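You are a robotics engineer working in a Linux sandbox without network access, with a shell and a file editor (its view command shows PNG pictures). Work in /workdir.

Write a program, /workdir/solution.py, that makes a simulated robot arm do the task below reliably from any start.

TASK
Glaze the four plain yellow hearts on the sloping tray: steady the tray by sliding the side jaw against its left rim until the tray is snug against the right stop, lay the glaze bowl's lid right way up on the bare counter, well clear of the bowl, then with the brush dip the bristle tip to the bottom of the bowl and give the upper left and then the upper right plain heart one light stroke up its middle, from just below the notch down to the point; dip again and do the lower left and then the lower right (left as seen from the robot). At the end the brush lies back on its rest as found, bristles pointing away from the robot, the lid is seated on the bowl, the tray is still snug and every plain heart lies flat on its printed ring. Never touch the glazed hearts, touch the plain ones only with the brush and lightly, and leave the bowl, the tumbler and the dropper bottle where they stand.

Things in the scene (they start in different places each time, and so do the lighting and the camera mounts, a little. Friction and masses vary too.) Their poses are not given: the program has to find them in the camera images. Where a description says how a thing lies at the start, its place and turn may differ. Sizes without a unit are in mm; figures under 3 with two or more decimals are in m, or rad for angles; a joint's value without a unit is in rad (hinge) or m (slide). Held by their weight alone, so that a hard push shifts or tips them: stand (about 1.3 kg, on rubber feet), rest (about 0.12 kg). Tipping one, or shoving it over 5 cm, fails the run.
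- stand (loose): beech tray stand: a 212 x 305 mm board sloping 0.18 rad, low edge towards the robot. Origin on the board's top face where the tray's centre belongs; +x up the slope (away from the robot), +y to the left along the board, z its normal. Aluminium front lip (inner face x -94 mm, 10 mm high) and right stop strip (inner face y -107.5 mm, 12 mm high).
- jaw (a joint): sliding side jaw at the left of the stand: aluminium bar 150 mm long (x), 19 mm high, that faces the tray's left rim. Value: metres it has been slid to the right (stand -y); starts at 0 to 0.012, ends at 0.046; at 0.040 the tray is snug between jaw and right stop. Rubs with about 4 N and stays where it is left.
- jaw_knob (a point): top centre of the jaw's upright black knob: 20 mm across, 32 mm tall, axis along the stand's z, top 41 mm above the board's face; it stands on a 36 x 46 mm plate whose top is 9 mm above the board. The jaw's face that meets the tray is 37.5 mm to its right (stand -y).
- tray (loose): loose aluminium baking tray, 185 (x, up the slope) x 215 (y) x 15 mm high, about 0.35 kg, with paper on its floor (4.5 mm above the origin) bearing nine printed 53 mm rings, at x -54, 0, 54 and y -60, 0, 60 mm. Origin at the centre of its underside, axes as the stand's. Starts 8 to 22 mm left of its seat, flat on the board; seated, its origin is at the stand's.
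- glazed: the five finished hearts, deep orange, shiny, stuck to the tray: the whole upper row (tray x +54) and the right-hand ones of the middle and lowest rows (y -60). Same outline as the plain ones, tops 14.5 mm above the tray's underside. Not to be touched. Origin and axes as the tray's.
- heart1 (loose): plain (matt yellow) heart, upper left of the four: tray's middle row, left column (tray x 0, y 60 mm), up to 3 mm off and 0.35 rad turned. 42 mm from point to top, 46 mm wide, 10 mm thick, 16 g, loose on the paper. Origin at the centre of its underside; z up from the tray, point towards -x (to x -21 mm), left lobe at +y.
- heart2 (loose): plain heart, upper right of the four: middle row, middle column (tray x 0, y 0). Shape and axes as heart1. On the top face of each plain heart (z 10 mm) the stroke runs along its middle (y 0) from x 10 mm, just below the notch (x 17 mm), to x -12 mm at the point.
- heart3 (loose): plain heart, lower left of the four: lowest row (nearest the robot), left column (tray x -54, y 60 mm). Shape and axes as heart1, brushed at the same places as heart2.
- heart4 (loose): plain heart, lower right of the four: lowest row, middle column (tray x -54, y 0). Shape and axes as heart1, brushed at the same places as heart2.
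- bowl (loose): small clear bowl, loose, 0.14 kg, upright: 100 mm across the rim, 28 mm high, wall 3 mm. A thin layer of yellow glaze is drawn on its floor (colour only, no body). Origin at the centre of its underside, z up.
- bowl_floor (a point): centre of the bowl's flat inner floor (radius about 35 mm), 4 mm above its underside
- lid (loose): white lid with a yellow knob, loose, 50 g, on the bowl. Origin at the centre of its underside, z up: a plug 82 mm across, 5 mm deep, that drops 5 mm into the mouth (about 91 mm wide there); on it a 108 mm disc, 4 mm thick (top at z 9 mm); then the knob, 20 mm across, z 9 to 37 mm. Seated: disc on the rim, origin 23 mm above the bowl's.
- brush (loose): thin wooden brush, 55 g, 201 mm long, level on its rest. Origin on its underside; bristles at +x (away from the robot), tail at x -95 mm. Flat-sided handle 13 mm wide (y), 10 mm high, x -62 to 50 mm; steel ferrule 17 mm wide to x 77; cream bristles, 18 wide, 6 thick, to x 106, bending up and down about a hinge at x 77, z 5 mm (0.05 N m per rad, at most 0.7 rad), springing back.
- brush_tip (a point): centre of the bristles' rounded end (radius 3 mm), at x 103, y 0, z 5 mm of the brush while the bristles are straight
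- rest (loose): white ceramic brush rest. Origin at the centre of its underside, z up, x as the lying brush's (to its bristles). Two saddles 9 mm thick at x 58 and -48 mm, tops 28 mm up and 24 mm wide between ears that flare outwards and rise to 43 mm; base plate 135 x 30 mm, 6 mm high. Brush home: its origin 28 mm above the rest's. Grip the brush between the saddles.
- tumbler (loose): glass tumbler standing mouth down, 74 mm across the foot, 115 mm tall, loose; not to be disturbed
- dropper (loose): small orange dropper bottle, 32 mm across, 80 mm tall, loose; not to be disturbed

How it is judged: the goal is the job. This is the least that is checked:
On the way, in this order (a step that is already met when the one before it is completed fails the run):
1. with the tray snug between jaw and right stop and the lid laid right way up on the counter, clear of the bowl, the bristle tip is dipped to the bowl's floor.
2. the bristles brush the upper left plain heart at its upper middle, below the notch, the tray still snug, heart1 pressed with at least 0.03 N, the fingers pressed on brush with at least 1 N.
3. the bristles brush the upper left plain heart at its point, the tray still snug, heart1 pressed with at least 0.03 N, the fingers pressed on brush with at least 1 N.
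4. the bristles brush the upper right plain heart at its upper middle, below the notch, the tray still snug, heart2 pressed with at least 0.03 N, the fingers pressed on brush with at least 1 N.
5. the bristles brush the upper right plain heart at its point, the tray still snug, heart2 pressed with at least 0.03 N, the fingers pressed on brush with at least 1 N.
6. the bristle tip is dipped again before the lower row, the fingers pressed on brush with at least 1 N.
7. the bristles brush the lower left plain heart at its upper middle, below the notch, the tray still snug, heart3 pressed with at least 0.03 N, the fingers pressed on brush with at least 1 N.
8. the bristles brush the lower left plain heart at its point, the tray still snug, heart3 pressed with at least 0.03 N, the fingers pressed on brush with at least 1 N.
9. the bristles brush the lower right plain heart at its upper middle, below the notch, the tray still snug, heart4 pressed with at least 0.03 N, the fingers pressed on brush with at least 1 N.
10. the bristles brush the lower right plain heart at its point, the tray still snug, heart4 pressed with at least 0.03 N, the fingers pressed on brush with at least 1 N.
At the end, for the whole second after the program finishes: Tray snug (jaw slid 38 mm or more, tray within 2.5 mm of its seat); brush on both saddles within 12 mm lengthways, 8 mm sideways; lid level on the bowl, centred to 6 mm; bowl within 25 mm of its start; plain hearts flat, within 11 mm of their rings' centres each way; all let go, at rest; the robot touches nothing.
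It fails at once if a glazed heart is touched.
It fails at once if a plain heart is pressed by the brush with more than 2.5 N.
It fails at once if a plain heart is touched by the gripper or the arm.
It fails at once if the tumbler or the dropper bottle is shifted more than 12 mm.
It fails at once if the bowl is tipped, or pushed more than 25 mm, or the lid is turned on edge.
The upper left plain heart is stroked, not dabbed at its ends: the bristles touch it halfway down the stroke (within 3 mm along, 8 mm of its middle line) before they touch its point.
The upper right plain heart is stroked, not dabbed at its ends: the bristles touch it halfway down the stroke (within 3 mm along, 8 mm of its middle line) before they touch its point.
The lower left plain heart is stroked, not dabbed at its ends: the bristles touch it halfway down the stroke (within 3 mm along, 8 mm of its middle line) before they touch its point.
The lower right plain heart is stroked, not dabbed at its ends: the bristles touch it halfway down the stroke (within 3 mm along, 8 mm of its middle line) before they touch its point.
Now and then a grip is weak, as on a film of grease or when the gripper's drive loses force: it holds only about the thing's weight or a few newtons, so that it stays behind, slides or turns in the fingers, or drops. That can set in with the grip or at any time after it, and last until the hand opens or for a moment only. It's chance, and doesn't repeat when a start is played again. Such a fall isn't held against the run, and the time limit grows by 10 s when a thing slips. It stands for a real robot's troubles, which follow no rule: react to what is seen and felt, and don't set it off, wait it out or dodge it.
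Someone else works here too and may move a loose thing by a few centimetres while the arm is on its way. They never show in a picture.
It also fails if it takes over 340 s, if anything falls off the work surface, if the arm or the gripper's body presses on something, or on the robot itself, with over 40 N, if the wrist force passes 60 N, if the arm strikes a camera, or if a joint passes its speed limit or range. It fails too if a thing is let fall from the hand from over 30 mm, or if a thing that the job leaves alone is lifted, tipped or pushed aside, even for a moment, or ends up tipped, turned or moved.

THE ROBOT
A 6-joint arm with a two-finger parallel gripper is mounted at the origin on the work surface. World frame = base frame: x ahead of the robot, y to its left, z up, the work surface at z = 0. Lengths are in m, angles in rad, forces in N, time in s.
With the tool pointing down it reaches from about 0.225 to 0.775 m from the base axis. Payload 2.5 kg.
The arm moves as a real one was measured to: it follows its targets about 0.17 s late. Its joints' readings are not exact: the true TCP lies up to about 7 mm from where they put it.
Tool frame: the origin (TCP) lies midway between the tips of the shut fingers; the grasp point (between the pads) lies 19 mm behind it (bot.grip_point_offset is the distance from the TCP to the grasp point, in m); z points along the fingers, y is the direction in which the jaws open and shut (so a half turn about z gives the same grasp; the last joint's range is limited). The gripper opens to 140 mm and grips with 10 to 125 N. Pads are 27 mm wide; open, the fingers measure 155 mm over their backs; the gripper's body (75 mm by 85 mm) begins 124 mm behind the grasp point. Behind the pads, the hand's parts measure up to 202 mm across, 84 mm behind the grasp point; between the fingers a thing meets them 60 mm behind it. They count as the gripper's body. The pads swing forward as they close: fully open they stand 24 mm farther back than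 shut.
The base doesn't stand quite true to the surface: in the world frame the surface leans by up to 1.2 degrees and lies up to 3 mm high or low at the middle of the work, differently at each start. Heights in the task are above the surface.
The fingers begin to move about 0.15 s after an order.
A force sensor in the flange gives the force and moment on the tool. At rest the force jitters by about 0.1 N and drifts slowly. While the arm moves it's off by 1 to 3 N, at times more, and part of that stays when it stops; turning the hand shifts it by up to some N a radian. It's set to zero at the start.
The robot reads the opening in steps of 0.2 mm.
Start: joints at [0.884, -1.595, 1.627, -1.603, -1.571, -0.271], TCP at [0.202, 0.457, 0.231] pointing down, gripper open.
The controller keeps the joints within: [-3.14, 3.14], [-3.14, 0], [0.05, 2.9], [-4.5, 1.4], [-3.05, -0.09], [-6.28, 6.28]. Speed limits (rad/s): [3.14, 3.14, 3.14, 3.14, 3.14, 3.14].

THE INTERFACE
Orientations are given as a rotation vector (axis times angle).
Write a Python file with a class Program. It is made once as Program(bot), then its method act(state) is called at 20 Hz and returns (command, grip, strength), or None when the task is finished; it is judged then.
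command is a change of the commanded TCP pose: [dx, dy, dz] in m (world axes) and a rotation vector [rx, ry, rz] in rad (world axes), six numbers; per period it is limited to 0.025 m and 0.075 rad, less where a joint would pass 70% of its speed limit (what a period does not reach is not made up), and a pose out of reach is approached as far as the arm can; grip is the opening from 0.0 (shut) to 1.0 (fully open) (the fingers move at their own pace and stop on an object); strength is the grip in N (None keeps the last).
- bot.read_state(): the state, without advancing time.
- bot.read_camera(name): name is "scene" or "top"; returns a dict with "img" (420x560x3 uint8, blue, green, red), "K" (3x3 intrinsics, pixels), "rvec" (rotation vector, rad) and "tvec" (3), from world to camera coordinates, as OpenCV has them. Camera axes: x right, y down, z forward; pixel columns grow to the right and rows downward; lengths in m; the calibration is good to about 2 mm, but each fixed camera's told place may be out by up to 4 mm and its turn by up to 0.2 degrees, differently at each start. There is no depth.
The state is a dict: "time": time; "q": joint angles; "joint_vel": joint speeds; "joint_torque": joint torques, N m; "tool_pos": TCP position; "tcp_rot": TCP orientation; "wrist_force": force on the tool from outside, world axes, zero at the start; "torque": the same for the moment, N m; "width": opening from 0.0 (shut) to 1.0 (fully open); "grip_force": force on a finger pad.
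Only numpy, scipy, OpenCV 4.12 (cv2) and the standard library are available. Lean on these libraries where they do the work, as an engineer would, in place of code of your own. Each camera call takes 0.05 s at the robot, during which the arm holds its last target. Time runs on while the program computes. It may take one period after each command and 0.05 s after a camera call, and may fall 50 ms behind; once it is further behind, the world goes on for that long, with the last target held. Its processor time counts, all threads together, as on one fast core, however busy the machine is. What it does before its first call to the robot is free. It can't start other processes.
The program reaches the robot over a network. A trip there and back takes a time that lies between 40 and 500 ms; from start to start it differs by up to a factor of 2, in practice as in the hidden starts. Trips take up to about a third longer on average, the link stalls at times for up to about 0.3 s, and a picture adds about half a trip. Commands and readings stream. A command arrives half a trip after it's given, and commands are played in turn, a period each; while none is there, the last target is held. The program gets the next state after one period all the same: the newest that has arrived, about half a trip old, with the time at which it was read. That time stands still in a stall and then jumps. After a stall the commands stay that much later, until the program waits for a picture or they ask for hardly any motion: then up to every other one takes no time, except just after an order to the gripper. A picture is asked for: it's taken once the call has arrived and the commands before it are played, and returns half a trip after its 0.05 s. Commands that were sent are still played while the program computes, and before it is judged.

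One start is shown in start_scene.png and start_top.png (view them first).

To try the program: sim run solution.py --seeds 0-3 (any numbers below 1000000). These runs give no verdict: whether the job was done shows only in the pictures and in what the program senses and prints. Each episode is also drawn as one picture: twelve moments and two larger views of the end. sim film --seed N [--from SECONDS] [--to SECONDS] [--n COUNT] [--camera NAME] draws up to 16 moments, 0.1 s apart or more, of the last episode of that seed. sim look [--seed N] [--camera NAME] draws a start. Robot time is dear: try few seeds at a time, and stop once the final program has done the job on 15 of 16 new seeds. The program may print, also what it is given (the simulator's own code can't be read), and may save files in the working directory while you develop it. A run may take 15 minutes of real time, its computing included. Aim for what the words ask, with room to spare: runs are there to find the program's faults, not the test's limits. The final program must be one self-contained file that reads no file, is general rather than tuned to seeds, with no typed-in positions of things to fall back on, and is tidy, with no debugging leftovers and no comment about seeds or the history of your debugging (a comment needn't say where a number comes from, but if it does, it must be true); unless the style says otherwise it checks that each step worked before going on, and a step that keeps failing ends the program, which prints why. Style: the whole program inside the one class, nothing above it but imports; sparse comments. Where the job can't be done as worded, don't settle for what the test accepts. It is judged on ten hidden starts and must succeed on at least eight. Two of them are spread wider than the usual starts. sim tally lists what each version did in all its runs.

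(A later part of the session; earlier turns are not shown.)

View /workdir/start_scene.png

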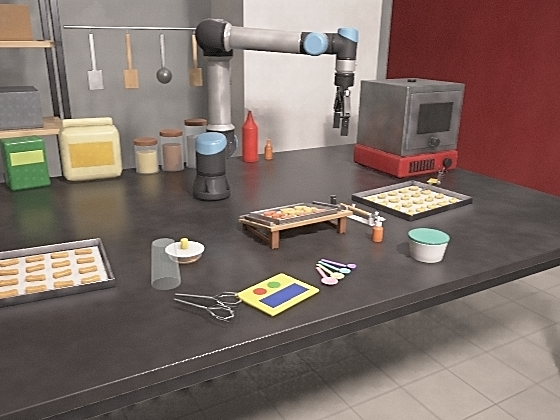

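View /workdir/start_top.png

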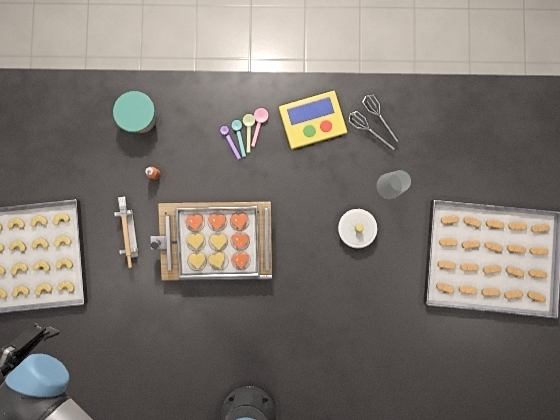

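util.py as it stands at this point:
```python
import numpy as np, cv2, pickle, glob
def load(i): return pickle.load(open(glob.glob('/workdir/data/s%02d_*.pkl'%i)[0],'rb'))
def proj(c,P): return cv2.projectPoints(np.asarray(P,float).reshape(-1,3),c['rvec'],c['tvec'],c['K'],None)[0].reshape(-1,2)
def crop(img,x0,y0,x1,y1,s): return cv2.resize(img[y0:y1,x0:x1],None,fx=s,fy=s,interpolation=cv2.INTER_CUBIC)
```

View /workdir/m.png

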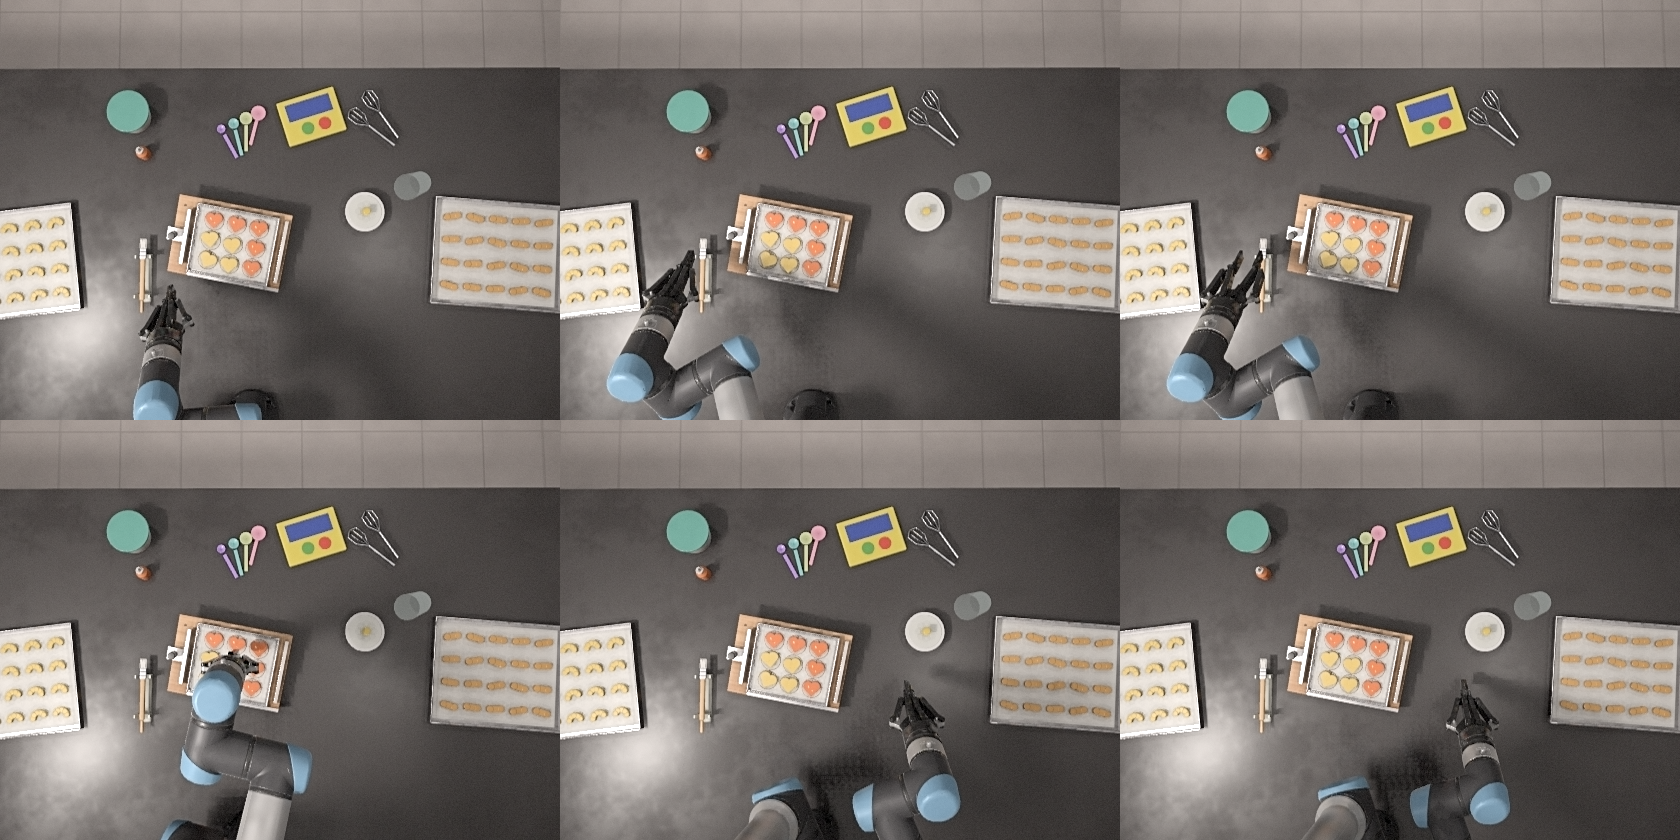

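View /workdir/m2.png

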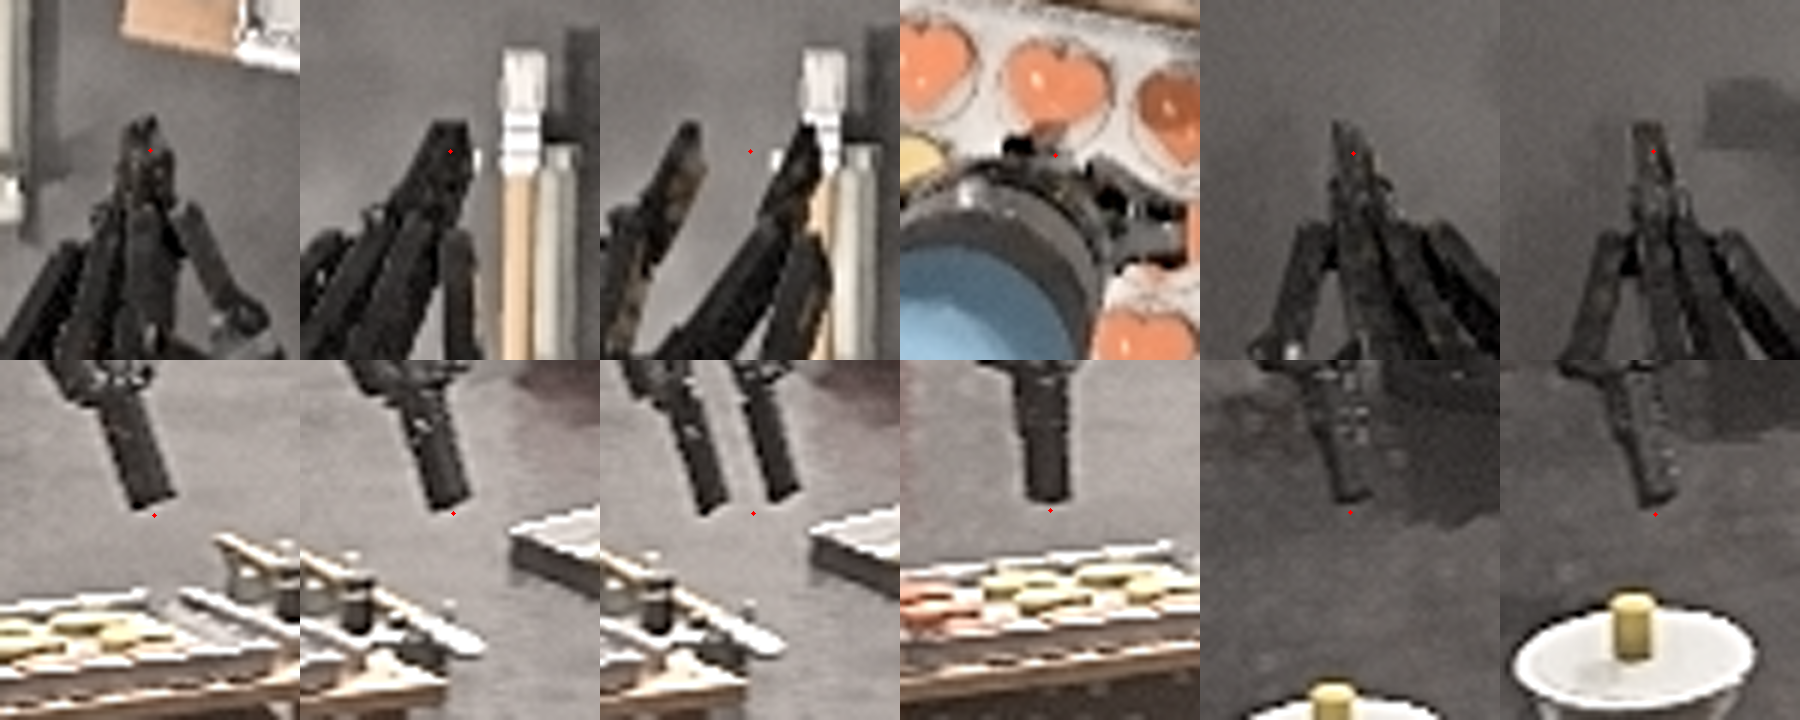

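```bash
cd /workdir; cat > g.py <<'E'
from util import *
from scipy.optimize import least_squares
from scipy.spatial.transform import Rotation as Rot
np.set_printoptions(precision=3,suppress=True,linewidth=200)
outs=[];outs2=[]
for i in range(16):
    d=load(i); c=d['top'][0]; im=np.mean([x['img'] for x in d['top']],0).astype(np.float32)
    b,g,r=cv2.split(im)
    m=((r-g)/(r+10)>.3)&(r>120)
    n,lab,st,ce=cv2.connectedComponentsWithStats(cv2.morphologyEx(m.astype(np.uint8),cv2.MORPH_OPEN,np.ones((5,5))))
    k=[j for j in range(1,n) if 120<st[j,4]<300]
    if len(k)!=5: print(i,st[1:,4]); continue
    u=ce[k]; u=u[np.argsort(u[:,0]+u[:,1])]
    P=np.array([[54,60],[54,0],[54,-60],[0,-60],[-54,-60]]); P=np.c_[P,[14.5]*5]/1e3
    f=lambda x,P: Rot.from_euler('ZY',[x[3],-.18]).apply(P)+x[:3]
    s=least_squares(lambda x:(proj(c,f(x,P))-u).ravel(),[.5,0,.05,0]); print(i,s.x,s.cost)
    s=least_squares(lambda x:(proj(c,f([x[0],x[1],.05,x[2]],P))-u).ravel(),[.5,0,0]); x=[*s.x[:2],.05,s.x[2]]
    X,Y=np.mgrid[130:-130:-.5,220:-170:-.5]
    for z,o in((.0145,outs),(0,outs2)):
        uv=proj(c,f(x,np.c_[X.ravel()/1e3,Y.ravel()/1e3,np.full(X.size,z)])).reshape(*X.shape,2).astype(np.float32)
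        o.append(cv2.remap(im,uv,None,cv2.INTER_CUBIC))
    o=outs[-1]; at=lambda x,y:o[int((130-x)*2),int((220-y)*2)].round()
    print('   orange',at(54,-8),'yellow',at(3,0),'paper',at(27,30),'wood',at(-60,155),at(103,0))
cv2.imwrite('m.png',np.vstack([np.hstack([np.mean(outs,0),np.mean(outs2,0)]),np.hstack(outs2[:2])]))
a=np.mean(outs,0); cv2.imwrite('m2.png',crop(a,260,90,620,430,3))
E
python3 g.py
```

View /workdir/m.png

View /workdir/m2.png

```text
0 [120  61  83  73  73  82]
1 [103  55  48  52  71  80]
2 [110  67  83  60  64  62]
3 [112  52  55  70  48  67]
4 [107  60  82  54  57  42]
5 [112  48  47  54  63  61]
6 [107  25  75  60  61  48  41]
7 [107  30  61  78  61  71  55]
8 [107  61  87  56  49  48]
9 [107  87  62  62  61  86]
10 [107  54  54  54  54  59]
11 [101  25  54  54  42  36  25]
12 [108  25 100  86  97  95  84]
13 [106  41  47  48  47  55]
14 [95 54 81 63 95 56]
15 [92 47 47 48 74 61]
numpy/_core/fromnumeric.py:3860: RuntimeWarning: Mean of empty slice.
  return _methods._mean(a, axis=axis, dtype=dtype,
numpy/_core/_methods.py:144: RuntimeWarning: invalid value encountered in scalar divide
  ret = ret.dtype.type(ret / rcount)
Traceback (most recent call last):
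  File "/workdir/g.py", line 24, in <module>
    cv2.imwrite('m.png',np.vstack([np.hstack([np.mean(outs,0),np.mean(outs2,0)]),np.hstack(outs2[:2])]))
                                                                                 ~~~~~~~~~^^^^^^^^^^^
ValueError: need at least one array to concatenate
```

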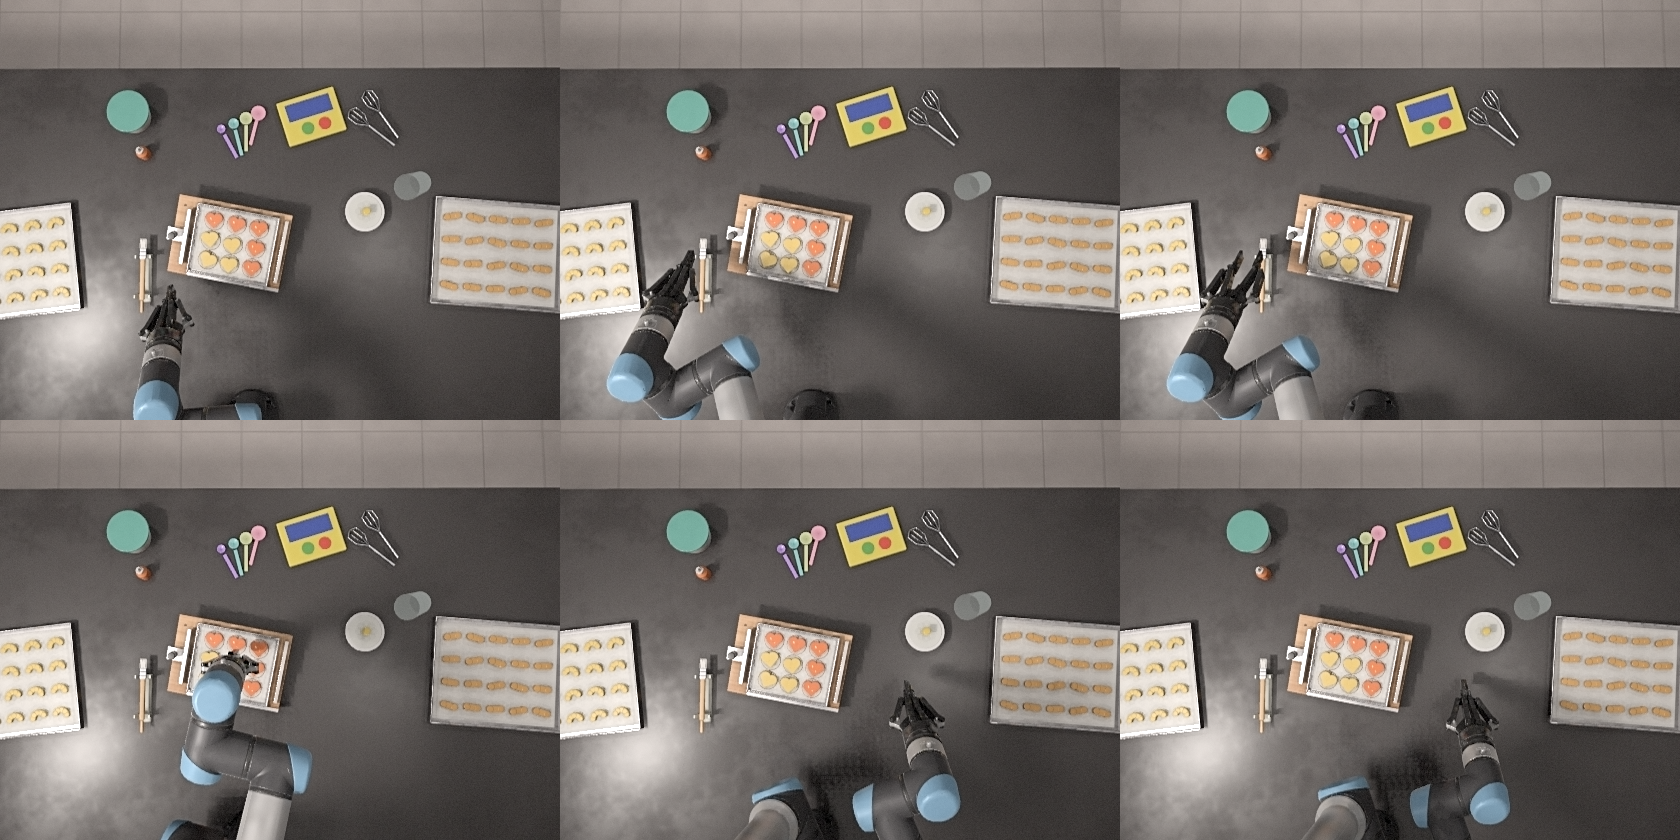

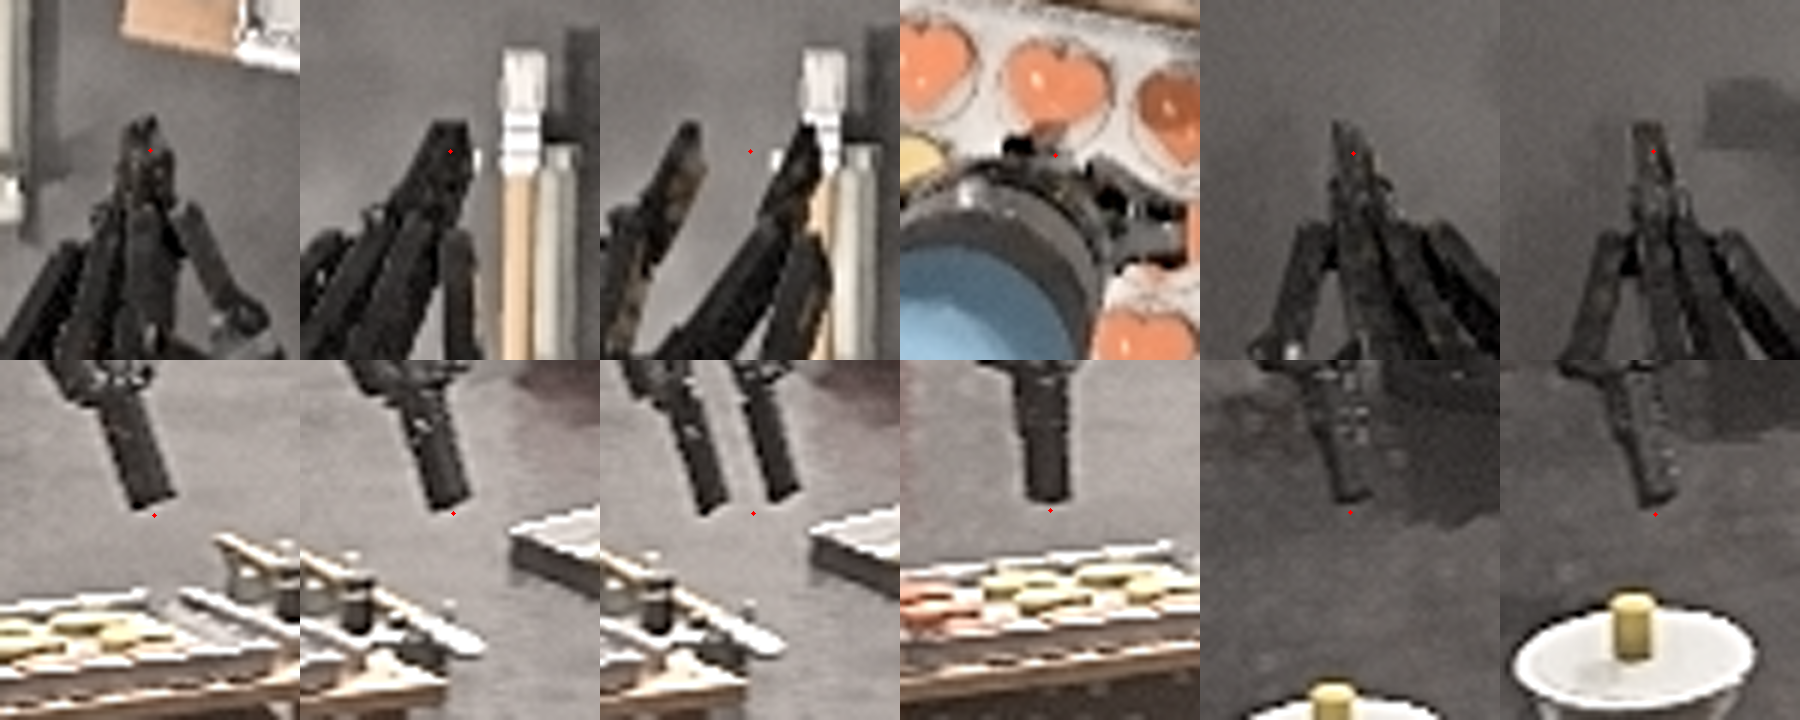

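```bash
cd /workdir; sed -i 's/>.3)&(r>120)/>.22)\&(r>120)/; s/120<st\[j,4\]<300\]/135<st[j,4]<300 and ce[j,1]>150 and max(st[j,2:4])<22]/' g.py; python3 g.py
```

```text
0 [ 0.481  0.044  0.052 -0.214] 0.605531724184749
   orange [112. 152. 242.] yellow [136. 206. 238.] paper [222. 230. 238.] wood [151. 183. 222.] [ 93. 109. 129.]
1 [0.596 0.141 0.025 0.18 ] 0.38591779012104127
   orange [ 99. 137. 221.] yellow [119. 187. 216.] paper [187. 196. 203.] wood [134. 164. 190.] [58. 74. 89.]
2 [ 60 127 120 170 171 188 142]
3 [ 52 130 142 135 114 134 131]
4 [ 71 130  67 136 168 172 133 127]
5 [ 59 129  30 130 160 136 165 125]
6 [ 0.578  0.117  0.055 -0.052] 0.41745303611758156
   orange [109. 149. 239.] yellow [131. 197. 228.] paper [183. 200. 210.] wood [161. 194. 230.] [68. 82. 99.]
7 [ 0.61  -0.046  0.055 -0.109] 0.7242258292477374
   orange [109. 151. 247.] yellow [135. 210. 244.] paper [226. 230. 238.] wood [123. 148. 175.] [119. 139. 161.]
8 [ 0.549 -0.036  0.042  0.11 ] 0.4393733226141344
   orange [106. 149. 242.] yellow [134. 207. 238.] paper [203. 214. 223.] wood [139. 178. 218.] [ 80.  95. 111.]
9 [0.595 0.061 0.04  0.1  ] 0.43249321718451217
   orange [105. 147. 242.] yellow [127. 201. 237.] paper [215. 224. 235.] wood [156. 189. 228.] [46. 61. 80.]
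10 [ 0.576 -0.032  0.046 -0.149] 0.21035906945256524
   orange [108. 146. 234.] yellow [121. 184. 215.] paper [186. 197. 211.] wood [121. 153. 187.] [ 70.  88. 106.]
11 [ 0.47  -0.087  0.047 -0.171] 0.13853838713259706
   orange [111. 153. 247.] yellow [140. 213. 246.] paper [206. 223. 232.] wood [110. 143. 178.] [44. 60. 77.]
12 [ 0.558  0.046  0.048 -0.123] 0.03367450860564429
   orange [ 88. 129. 217.] yellow [116. 185. 215.] paper [195. 205. 212.] wood [102. 125. 147.] [ 97. 116. 135.]
13 [ 46 127 129 133 176  30 148 129]
14 [0.53  0.029 0.034 0.152] 0.5310751450702096
   orange [ 99. 144. 242.] yellow [123. 200. 235.] paper [213. 218. 227.] wood [146. 177. 208.] [164. 186. 208.]
15 [ 0.588  0.05   0.048 -0.192] 0.7020164329742962
   orange [107. 146. 233.] yellow [125. 195. 226.] paper [207. 214. 222.] wood [144. 173. 199.] [119. 140. 162.]
[ WARN:0@5.579] global loadsave.cpp:1063 imwrite_ Unsupported depth image for selected encoder is fallbacked to CV_8U.
```

View /workdir/m.png

View /workdir/m2.png

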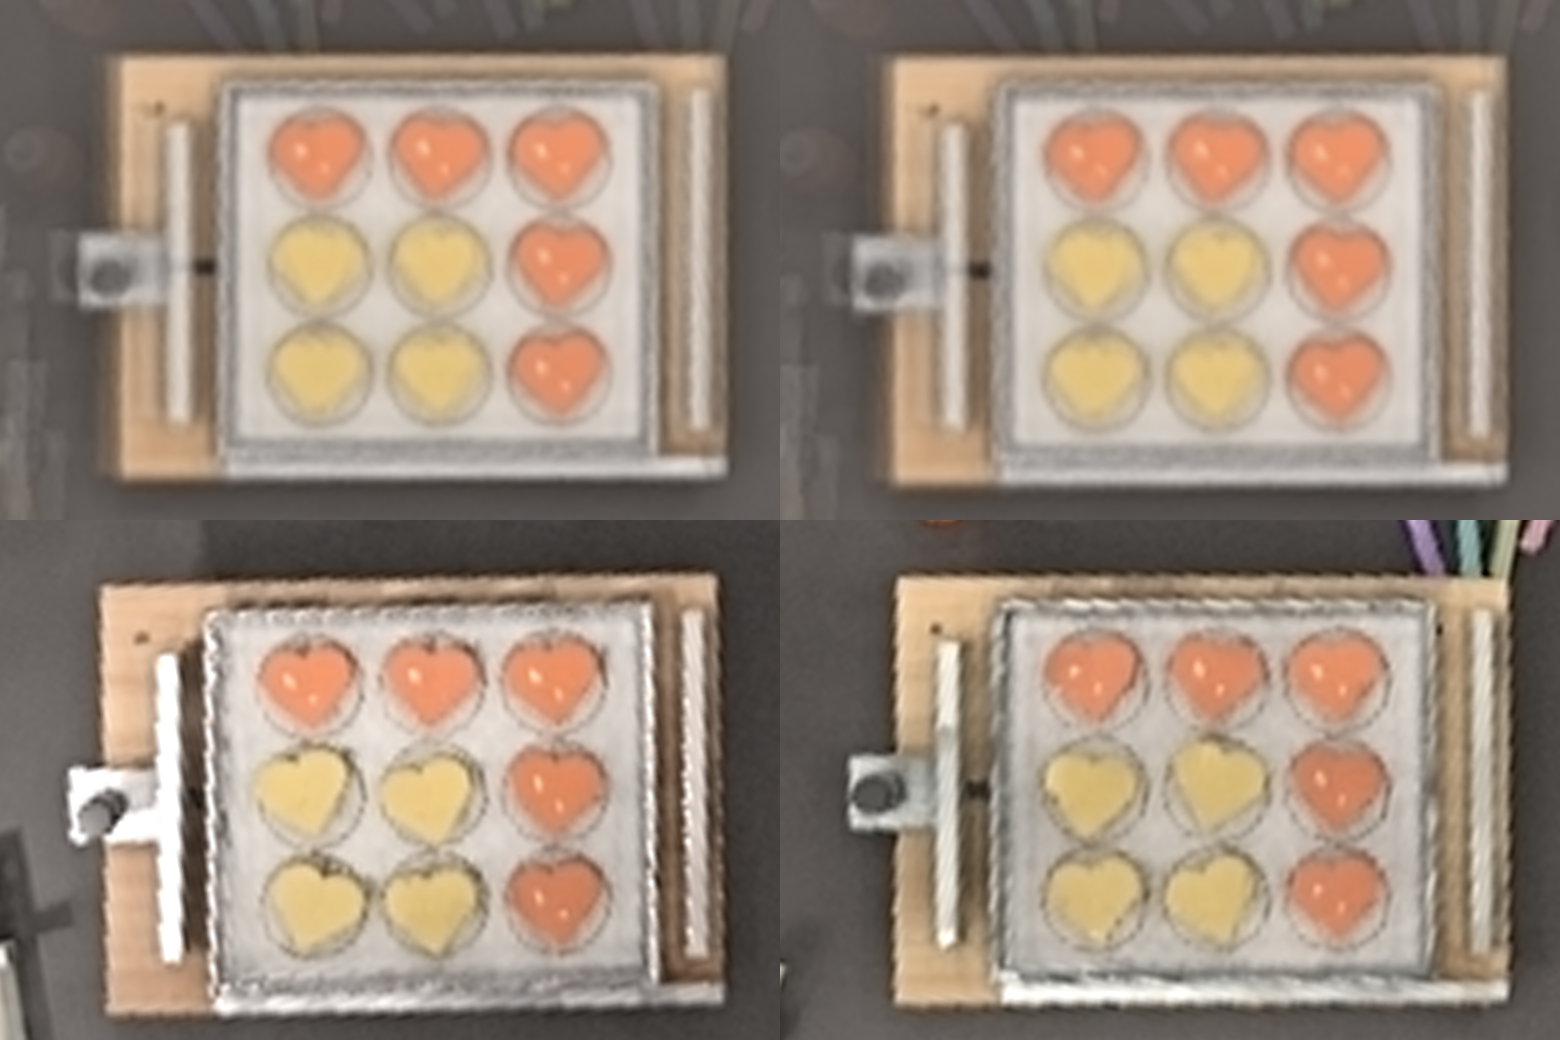

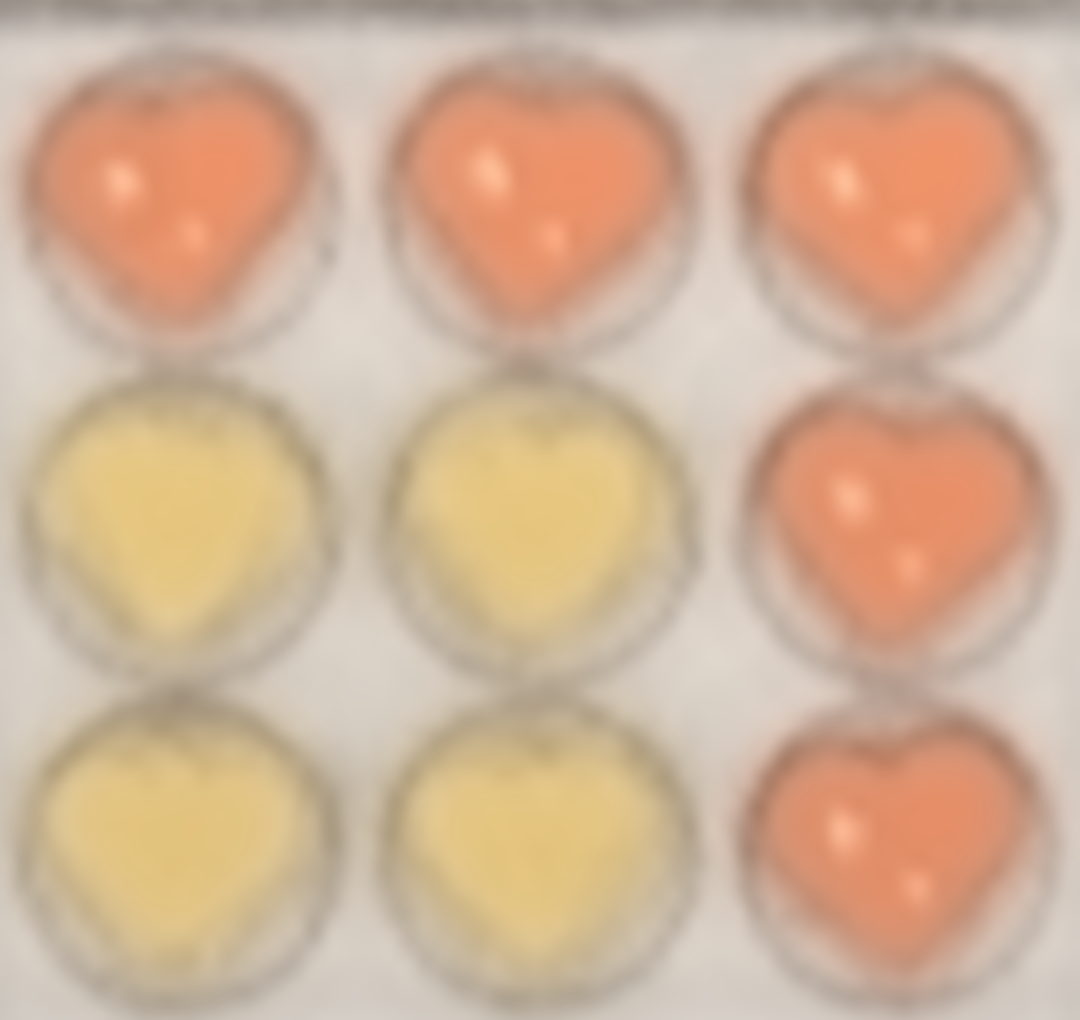

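```bash
cd /workdir; cat > core.py <<'E'
from collections import deque

import cv2
import numpy as np
from scipy import ndimage, optimize
from scipy.spatial.transform import Rotation


class Program:
    SLOPE = 0.18
    STAND_HEIGHT = 0.048
    PLAIN = ((0, 0.060), (0, 0), (-0.054, 0.060), (-0.054, 0))
    GLAZED = ((0.054, 0.060), (0.054, 0), (0.054, -0.060), (0, -0.060), (-0.054, -0.060))
    WORKSPACE = (0.12, 0.80, -0.62, 0.62)
    CELL = 0.002

    # ---- geometry: 4x4 poses with x ahead and z up, positive pitch is nose down ----

    @staticmethod
    def pose(x=0.0, y=0.0, z=0.0, yaw=0.0, pitch=0.0):
        cy, sy, cp, sp = np.cos(yaw), np.sin(yaw), np.cos(pitch), np.sin(pitch)
        return np.array([[cy * cp, -sy, cy * sp, x], [sy * cp, cy, sy * sp, y],
                         [-sp, 0, cp, z], [0, 0, 0, 1]])

    @staticmethod
    def apply(pose, points):
        return np.asarray(points) @ pose[:3, :3].T + pose[:3, 3]

    @staticmethod
    def heading(pose):
        return np.arctan2(-pose[0, 1], pose[1, 1])

    def counter(self, x, y):
        return self.level[0] + self.level[1] * x + self.level[2] * y

    def standing(self, x, y, height=0.0, yaw=0.0, pitch=0.0):
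        return self.pose(x, y, self.counter(x, y) + height, yaw, pitch)

    # ---- vision ----

    def develop(self, shot):
        blue, green, red = cv2.split(shot["img"].astype(np.float32))
        self.view = {"tint": 5 * (red - blue) / (red + blue + 30),
                     "orange": 6 * (red - green) / (red + green + 30),
                     "light": 1.5 * np.log(red + green + 40)}
        turn = Rotation.from_rotvec(np.ravel(shot["rvec"])).as_matrix()
        self.lens = shot["K"] @ turn
        self.eye = -turn.T @ np.ravel(shot["tvec"])

    def sample(self, feature, points):
        rays = (points - self.eye - self.eye_shift) @ self.lens.T
        pixels = [rays[..., 1] / rays[..., 2], rays[..., 0] / rays[..., 2]]
        return ndimage.map_coordinates(self.view[feature], pixels, order=1, mode="nearest")

    def ground(self, region, height):
        x, y = np.mgrid[region[0]:region[1]:self.CELL, region[2]:region[3]:self.CELL]
        return np.dstack([x, y, self.counter(x, y) + height])

    @staticmethod
    def edge(feature, corners, z, weight=1.0):
        """Points and outward normals of an anticlockwise line (mm) whose inside is higher in the feature."""
        points, normals = [], []
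        corners = np.asarray(corners, float)
        for a, b in zip(corners, corners[1:]):
            length = np.linalg.norm(b - a)
            count = max(1, round(length / 2.5))
            points += [[*(a + (b - a) * (i + 0.5) / count), z] for i in range(count)]
            normals += [[(b - a)[1] / length, (a - b)[0] / length, 0]] * count
        return feature, np.array(points) / 1000, np.array(normals), weight

    def ring(self, feature, radius, z, weight=1.0):
        angles = np.linspace(0, 2 * np.pi, 33)
        return self.edge(feature, radius * np.c_[np.cos(angles), np.sin(angles)], z, weight)

    def build_shapes(self):
        angles = np.radians(np.linspace(-50, 134, 14))
        lobe = np.c_[8 + 13 * np.cos(angles), 10 + 13 * np.sin(angles)]
        heart = np.vstack([lobe, [-21, 0], lobe[::-1] * [1, -1]])
        self.shapes = {
            "heart": [self.edge("tint", heart, 14.5)],
            "tray": [self.edge("orange", heart + 1000 * np.array(at), 14.5) for at in self.GLAZED],
            "board": [self.edge("light", [(106, 150), (106, 178), (30, 178)], 0),
                      self.edge("light", [(-30, 178), (-106, 178), (-106, 150)], 0),
                      self.edge("light", [(-106, 150), (-106, -127), (106, -127), (106, 150)], 0, 2)],
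            "lid": [self.ring("light", 54, 8, 2), self.ring("tint", 10, 28)],
            "bowl": [self.ring("tint", 35, 5)],
            "brush": [self.edge("tint", [(-62, -6.5), (50, -6.5), (50, 6.5), (-62, 6.5)], 8, 2),
                      self.edge("tint", [(-62, 5), (-95, 4), (-95, -4), (-62, -5)], 7, 0.7),
                      self.edge("light", [(78, -9), (106, -9), (106, 9), (78, 9)], 6)],
        }

    def contrast(self, shape, pose, gap=0.002):
        total = 0.0
        for feature, points, normals, weight in shape:
            sides = self.apply(pose, np.stack([points - gap * normals, points + gap * normals]))
            inner, outer = self.sample(feature, sides)
            total += weight * np.tanh(inner - outer).mean()
        return total / sum(abs(part[3]) for part in shape)

    def refine(self, shape, place, start, steps):
        """Best parameters of place() for the shape, and the contrast along its outline."""
        steps = np.asarray(steps, float)
        best = np.asarray(start) / steps
        for gap in (0.0035, 0.002):
            simplex = np.vstack([best, best + np.eye(len(best))])
            found = optimize.minimize(lambda v: -self.contrast(shape, place(*v * steps), gap), best,
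                                      method="Nelder-Mead",
                                      options={"initial_simplex": simplex, "xatol": 0.05, "fatol": 1})
            best = found.x
        return best * steps, -found.fun

    def search(self, name, height, yaws=(0.0,), near=None, reach=0.07, pitch=0.0):
        """Template search on the rectified picture, then a sub-pixel fit. Returns pose and contrast."""
        shape = self.shapes[name]
        half = int(max(np.linalg.norm(part[1], axis=1).max() for part in shape) / self.CELL) + 5
        region = self.WORKSPACE if near is None else np.repeat(near[:2], 2) + reach * np.array([-1, 1, -1, 1])
        border = half * self.CELL * np.array([-1, 1, -1, 1])
        grid = self.ground(region + border, height + shape[0][1][0, 2])
        maps = {feature: self.sample(feature, grid) for feature in {part[0] for part in shape}}
        maps = {feature: np.clip(m, 0, 1.2) if feature != "light" else m / 2 for feature, m in maps.items()}
        best = (-np.inf,)
        for yaw in yaws:
            kernels = {feature: np.zeros((2 * half + 1,) * 2, np.float32) for feature in maps}
            for feature, points, normals, weight in shape:
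                for side in (-1, 1):
                    spots = self.apply(self.pose(yaw=yaw), points + side * 0.0035 * normals)
                    cells = np.rint(spots[:, :2] / self.CELL).astype(int) + half
                    np.add.at(kernels[feature], tuple(cells.T), -side * weight / len(points))
            score = sum(cv2.matchTemplate(maps[f], kernels[f], cv2.TM_CCORR) for f in maps)
            i, j = np.unravel_index(score.argmax(), score.shape)
            best = max(best, (score[i, j], *grid[i + half, j + half, :2], yaw))
        free = 3 if len(yaws) > 1 else 2

        def place(x, y, yaw=0.0):
            return self.standing(x, y, height, yaw, pitch)
        found, quality = self.refine(shape, place, best[1:1 + free], (0.002, 0.002, 0.03)[:free])
        return place(*found), quality
E
cat > t1.py <<'E'
from util import *
import time, core
np.set_printoptions(precision=4,suppress=True,linewidth=200)
P=core.Program(); P.level=np.zeros(3); P.eye_shift=np.zeros(3); P.build_shapes()
def draw(im,c,shape,T,s):
    for f,p,n,w in shape:
        for u in proj(c,P.apply(T,p)): cv2.circle(im,tuple(((u+.5)*s).astype(int)),1,(255,0,0),-1)
ims=[]
for i in range(16):
    c=load(i)['top'][0]; P.develop(c); t=time.process_time(); im=crop(c['img'],0,0,560,420,4)
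    T,q=P.search('tray',.048,np.arange(-.7,.71,.07),pitch=-.18); t1=time.process_time()
    B,qb=P.search('brush',.028,np.arange(-.9,.91,.05)); t2=time.process_time()
    L,ql=P.search('lid',.023)
    pl=lambda x,y,a:T@P.pose(x,y,0,a)
    y0=max(np.arange(-.03,.01,.002),key=lambda y:P.contrast(P.shapes['board'],pl(0,y,0),.003))
    b,qq=P.refine(P.shapes['board'],pl,(0,y0,0),(.002,.002,.02))
    draw(im,c,P.shapes['board'],pl(*b),4)
    hs=[]
    for at in P.PLAIN:
        h,qh=max((P.refine(P.shapes['heart'],pl,(*at,a),(.002,.002,.12)) for a in(-.25,.25)),key=lambda r:r[1]); hs.append([*((h[:2]-at)*1e3).round(1),round(h[2],2),round(qh,2)]); draw(im,c,P.shapes['heart'],pl(*h),4)
    print(i,'tray',T[:2,3],'%.2f q%.2f'%(P.heading(T),q),'board',b,'%.2f'%qq,'brush',B[:2,3],'%.2f q%.2f'%(P.heading(B),qb),'lid',L[:2,3],'%.2f'%ql,'t %.2f %.2f %.2f'%(t1-t,t2-t1,time.process_time()-t2)); print('    ',np.array(hs).ravel())
    for n,X in(('tray',T),('brush',B),('lid',L)): draw(im,c,P.shapes[n],X,4)
    ims.append(im[580:1300,300:1280])
cv2.imwrite('m.png',np.vstack([np.hstack([ims[0],ims[3]]),np.hstack([ims[6],ims[13]])]))
E
python3 t1.py
```

View /workdir/m.png

```text
0 tray [0.4772 0.0462] -0.20 q0.34 board [-0.0029 -0.0107  0.0041] 0.55 brush [ 0.4539 -0.0674] -0.20 q0.37 lid [ 0.5616 -0.3104] 0.67 t 0.36 0.60 0.46
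     [ 2.4   0.5   0.25  0.29 -3.3  -0.1   0.25  0.27  0.2  -2.4  -0.37  0.25 -2.5  -2.1   0.09  0.28]
1 tray [0.5909 0.137 ] 0.18 q0.33 board [-0.0014 -0.016   0.0016] 0.72 brush [0.3659 0.3738] -0.29 q0.34 lid [ 0.6194 -0.317 ] 0.65 t 0.30 0.51 0.23
     [-3.2  -1.8  -0.1   0.25  1.6   0.3   0.07  0.23 -0.9  -4.9   0.1   0.23  0.1  -2.4   0.33  0.26]
2 tray [ 0.5835 -0.073 ] -0.17 q0.33 board [-0.0005 -0.0055  0.0089] 0.67 brush [0.4243 0.2566] 0.05 q0.31 lid [ 0.4491 -0.3244] 0.69 t 0.29 0.59 0.40
     [ 0.1  -1.4  -0.09  0.29  0.9  -2.4   0.31  0.28  0.3  -2.6  -0.05  0.29  0.4  -0.1  -0.13  0.27]
3 tray [ 0.5576 -0.004 ] 0.04 q0.30 board [ 0.0014 -0.0103 -0.003 ] 0.66 brush [ 0.5678 -0.1191] 0.04 q0.32 lid [ 0.4585 -0.3554] 0.69 t 0.13 0.30 0.14
     [-2.9  -2.9   0.04  0.27  0.   -0.9  -0.11  0.27  0.3  -0.9  -0.38  0.27  1.4  -2.5   0.29  0.28]
4 tray [0.5661 0.0392] -0.16 q0.33 board [-0.0033 -0.0176 -0.0093] 0.71 brush [0.4879 0.401 ] -0.05 q0.37 lid [ 0.4911 -0.3118] 0.65 t 0.16 0.35 0.11
     [ 1.8   2.5   0.04  0.31  3.5   3.9   0.33  0.3   2.3   0.4   0.27  0.27  2.5  -1.   -0.03  0.28]
5 tray [0.588  0.0393] -0.10 q0.32 board [-0.0012 -0.0091  0.0075] 0.68 brush [0.4836 0.2529] 0.23 q0.39 lid [ 0.5046 -0.3155] 0.69 t 0.11 0.30 0.15
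     [ 3.   -0.2  -0.07  0.26  3.4   0.8  -0.11  0.28  0.7  -0.6   0.04  0.28 -0.9  -0.2   0.09  0.28]
6 tray [0.5751 0.1183] -0.04 q0.30 board [-0.0034 -0.0142 -0.0101] 0.60 brush [0.4302 0.4067] 0.35 q0.35 lid [ 0.4733 -0.3168] 0.59 t 0.18 0.35 0.15
     [-1.4  -3.6  -0.32  0.25  4.4   0.8  -0.35  0.25 -1.3   2.4  -0.05  0.24 -2.8  -4.5   0.19  0.22]
7 tray [ 0.6068 -0.0434] -0.10 q0.32 board [ 0.0013 -0.0042 -0.0066] 0.61 brush [0.4258 0.2915] -0.06 q0.38 lid [ 0.6008 -0.3076] 0.68 t 0.15 0.34 0.11
     [-0.4  -3.6  -0.09  0.27 -3.3  -0.7   0.31  0.28  1.1  -1.7  -0.1   0.28 -3.4  -2.   -0.19  0.28]
8 tray [ 0.5454 -0.034 ] 0.11 q0.34 board [-0.0024 -0.0131  0.0019] 0.74 brush [0.534  0.0847] 0.15 q0.31 lid [ 0.5339 -0.3822] 0.67 t 0.18 0.26 0.10
     [ 1.3  -0.5  -0.15  0.28 -0.7   2.7  -0.21  0.29  2.4   0.5   0.3   0.29 -1.6   0.8  -0.33  0.27]
9 tray [0.591  0.0604] 0.10 q0.34 board [-0.0015 -0.0163  0.0117] 0.68 brush [0.6001 0.185 ] 0.13 q0.28 lid [ 0.4403 -0.3364] 0.66 t 0.12 0.35 0.12
     [ 0.5  -1.2  -0.44  0.28  1.8   1.   -0.13  0.28  0.9  -3.   -0.19  0.27  1.5   0.6   0.23  0.29]
10 tray [ 0.573  -0.0313] -0.15 q0.29 board [-0.0023 -0.0143  0.0051] 0.63 brush [ 0.5562 -0.1479] -0.13 q0.26 lid [ 0.5178 -0.2795] 0.64 t 0.12 0.25 0.12
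     [ 3.    0.2   0.09  0.24  0.8  -0.9  -0.24  0.23  2.7  -1.6  -0.18  0.22  3.3  -2.2  -0.1   0.23]
11 tray [ 0.4669 -0.0853] -0.18 q0.32 board [-0.0029 -0.0083 -0.0109] 0.77 brush [0.3743 0.4045] 0.13 q0.36 lid [ 0.4806 -0.3383] 0.67 t 0.18 0.38 0.16
     [ 2.1  -0.6   0.05  0.28 -0.3  -1.1   0.19  0.25  2.    1.3   0.36  0.27 -0.1   1.   -0.06  0.26]
12 tray [0.553  0.0478] -0.12 q0.35 board [ 0.0007 -0.0177 -0.0123] 0.73 brush [ 0.5416 -0.0714] -0.11 q0.33 lid [ 0.5833 -0.2769] 0.65 t 0.11 0.26 0.16
     [ 1.8  -0.6  -0.3   0.3  -1.8   2.2  -0.08  0.29  1.1   0.5   0.08  0.3   1.4   3.9  -0.26  0.3 ]
13 tray [0.5959 0.0358] -0.09 q0.30 board [-0.0017 -0.0123 -0.0066] 0.51 brush [ 0.6294 -0.0837] -0.09 q0.25 lid [ 0.5428 -0.3318] 0.65 t 0.12 0.25 0.12
     [ 2.   -1.7  -0.42  0.23 -0.4  -1.3   0.08  0.25 -3.5  -0.5  -0.21  0.23  1.6   0.3   0.21  0.24]
14 tray [0.5247 0.0301] 0.15 q0.34 board [ 0.0011 -0.0186 -0.0028] 0.68 brush [0.4154 0.2521] 0.12 q0.42 lid [ 0.6094 -0.1995] 0.63 t 0.12 0.27 0.12
     [-1.3   2.2   0.04  0.29  1.    1.4  -0.15  0.29 -0.8   3.8  -0.13  0.3  -0.4   0.1   0.13  0.29]
15 tray [0.5838 0.0526] -0.18 q0.31 board [ 0.0014 -0.0169 -0.0048] 0.61 brush [0.4747 0.2914] -0.22 q0.34 lid [ 0.5234 -0.1939] 0.63 t 0.13 0.31 0.12
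     [ 0.6   2.2   0.03  0.27  1.6  -1.1  -0.11  0.26 -2.9   2.6  -0.19  0.26  1.3   1.5   0.17  0.26]
```

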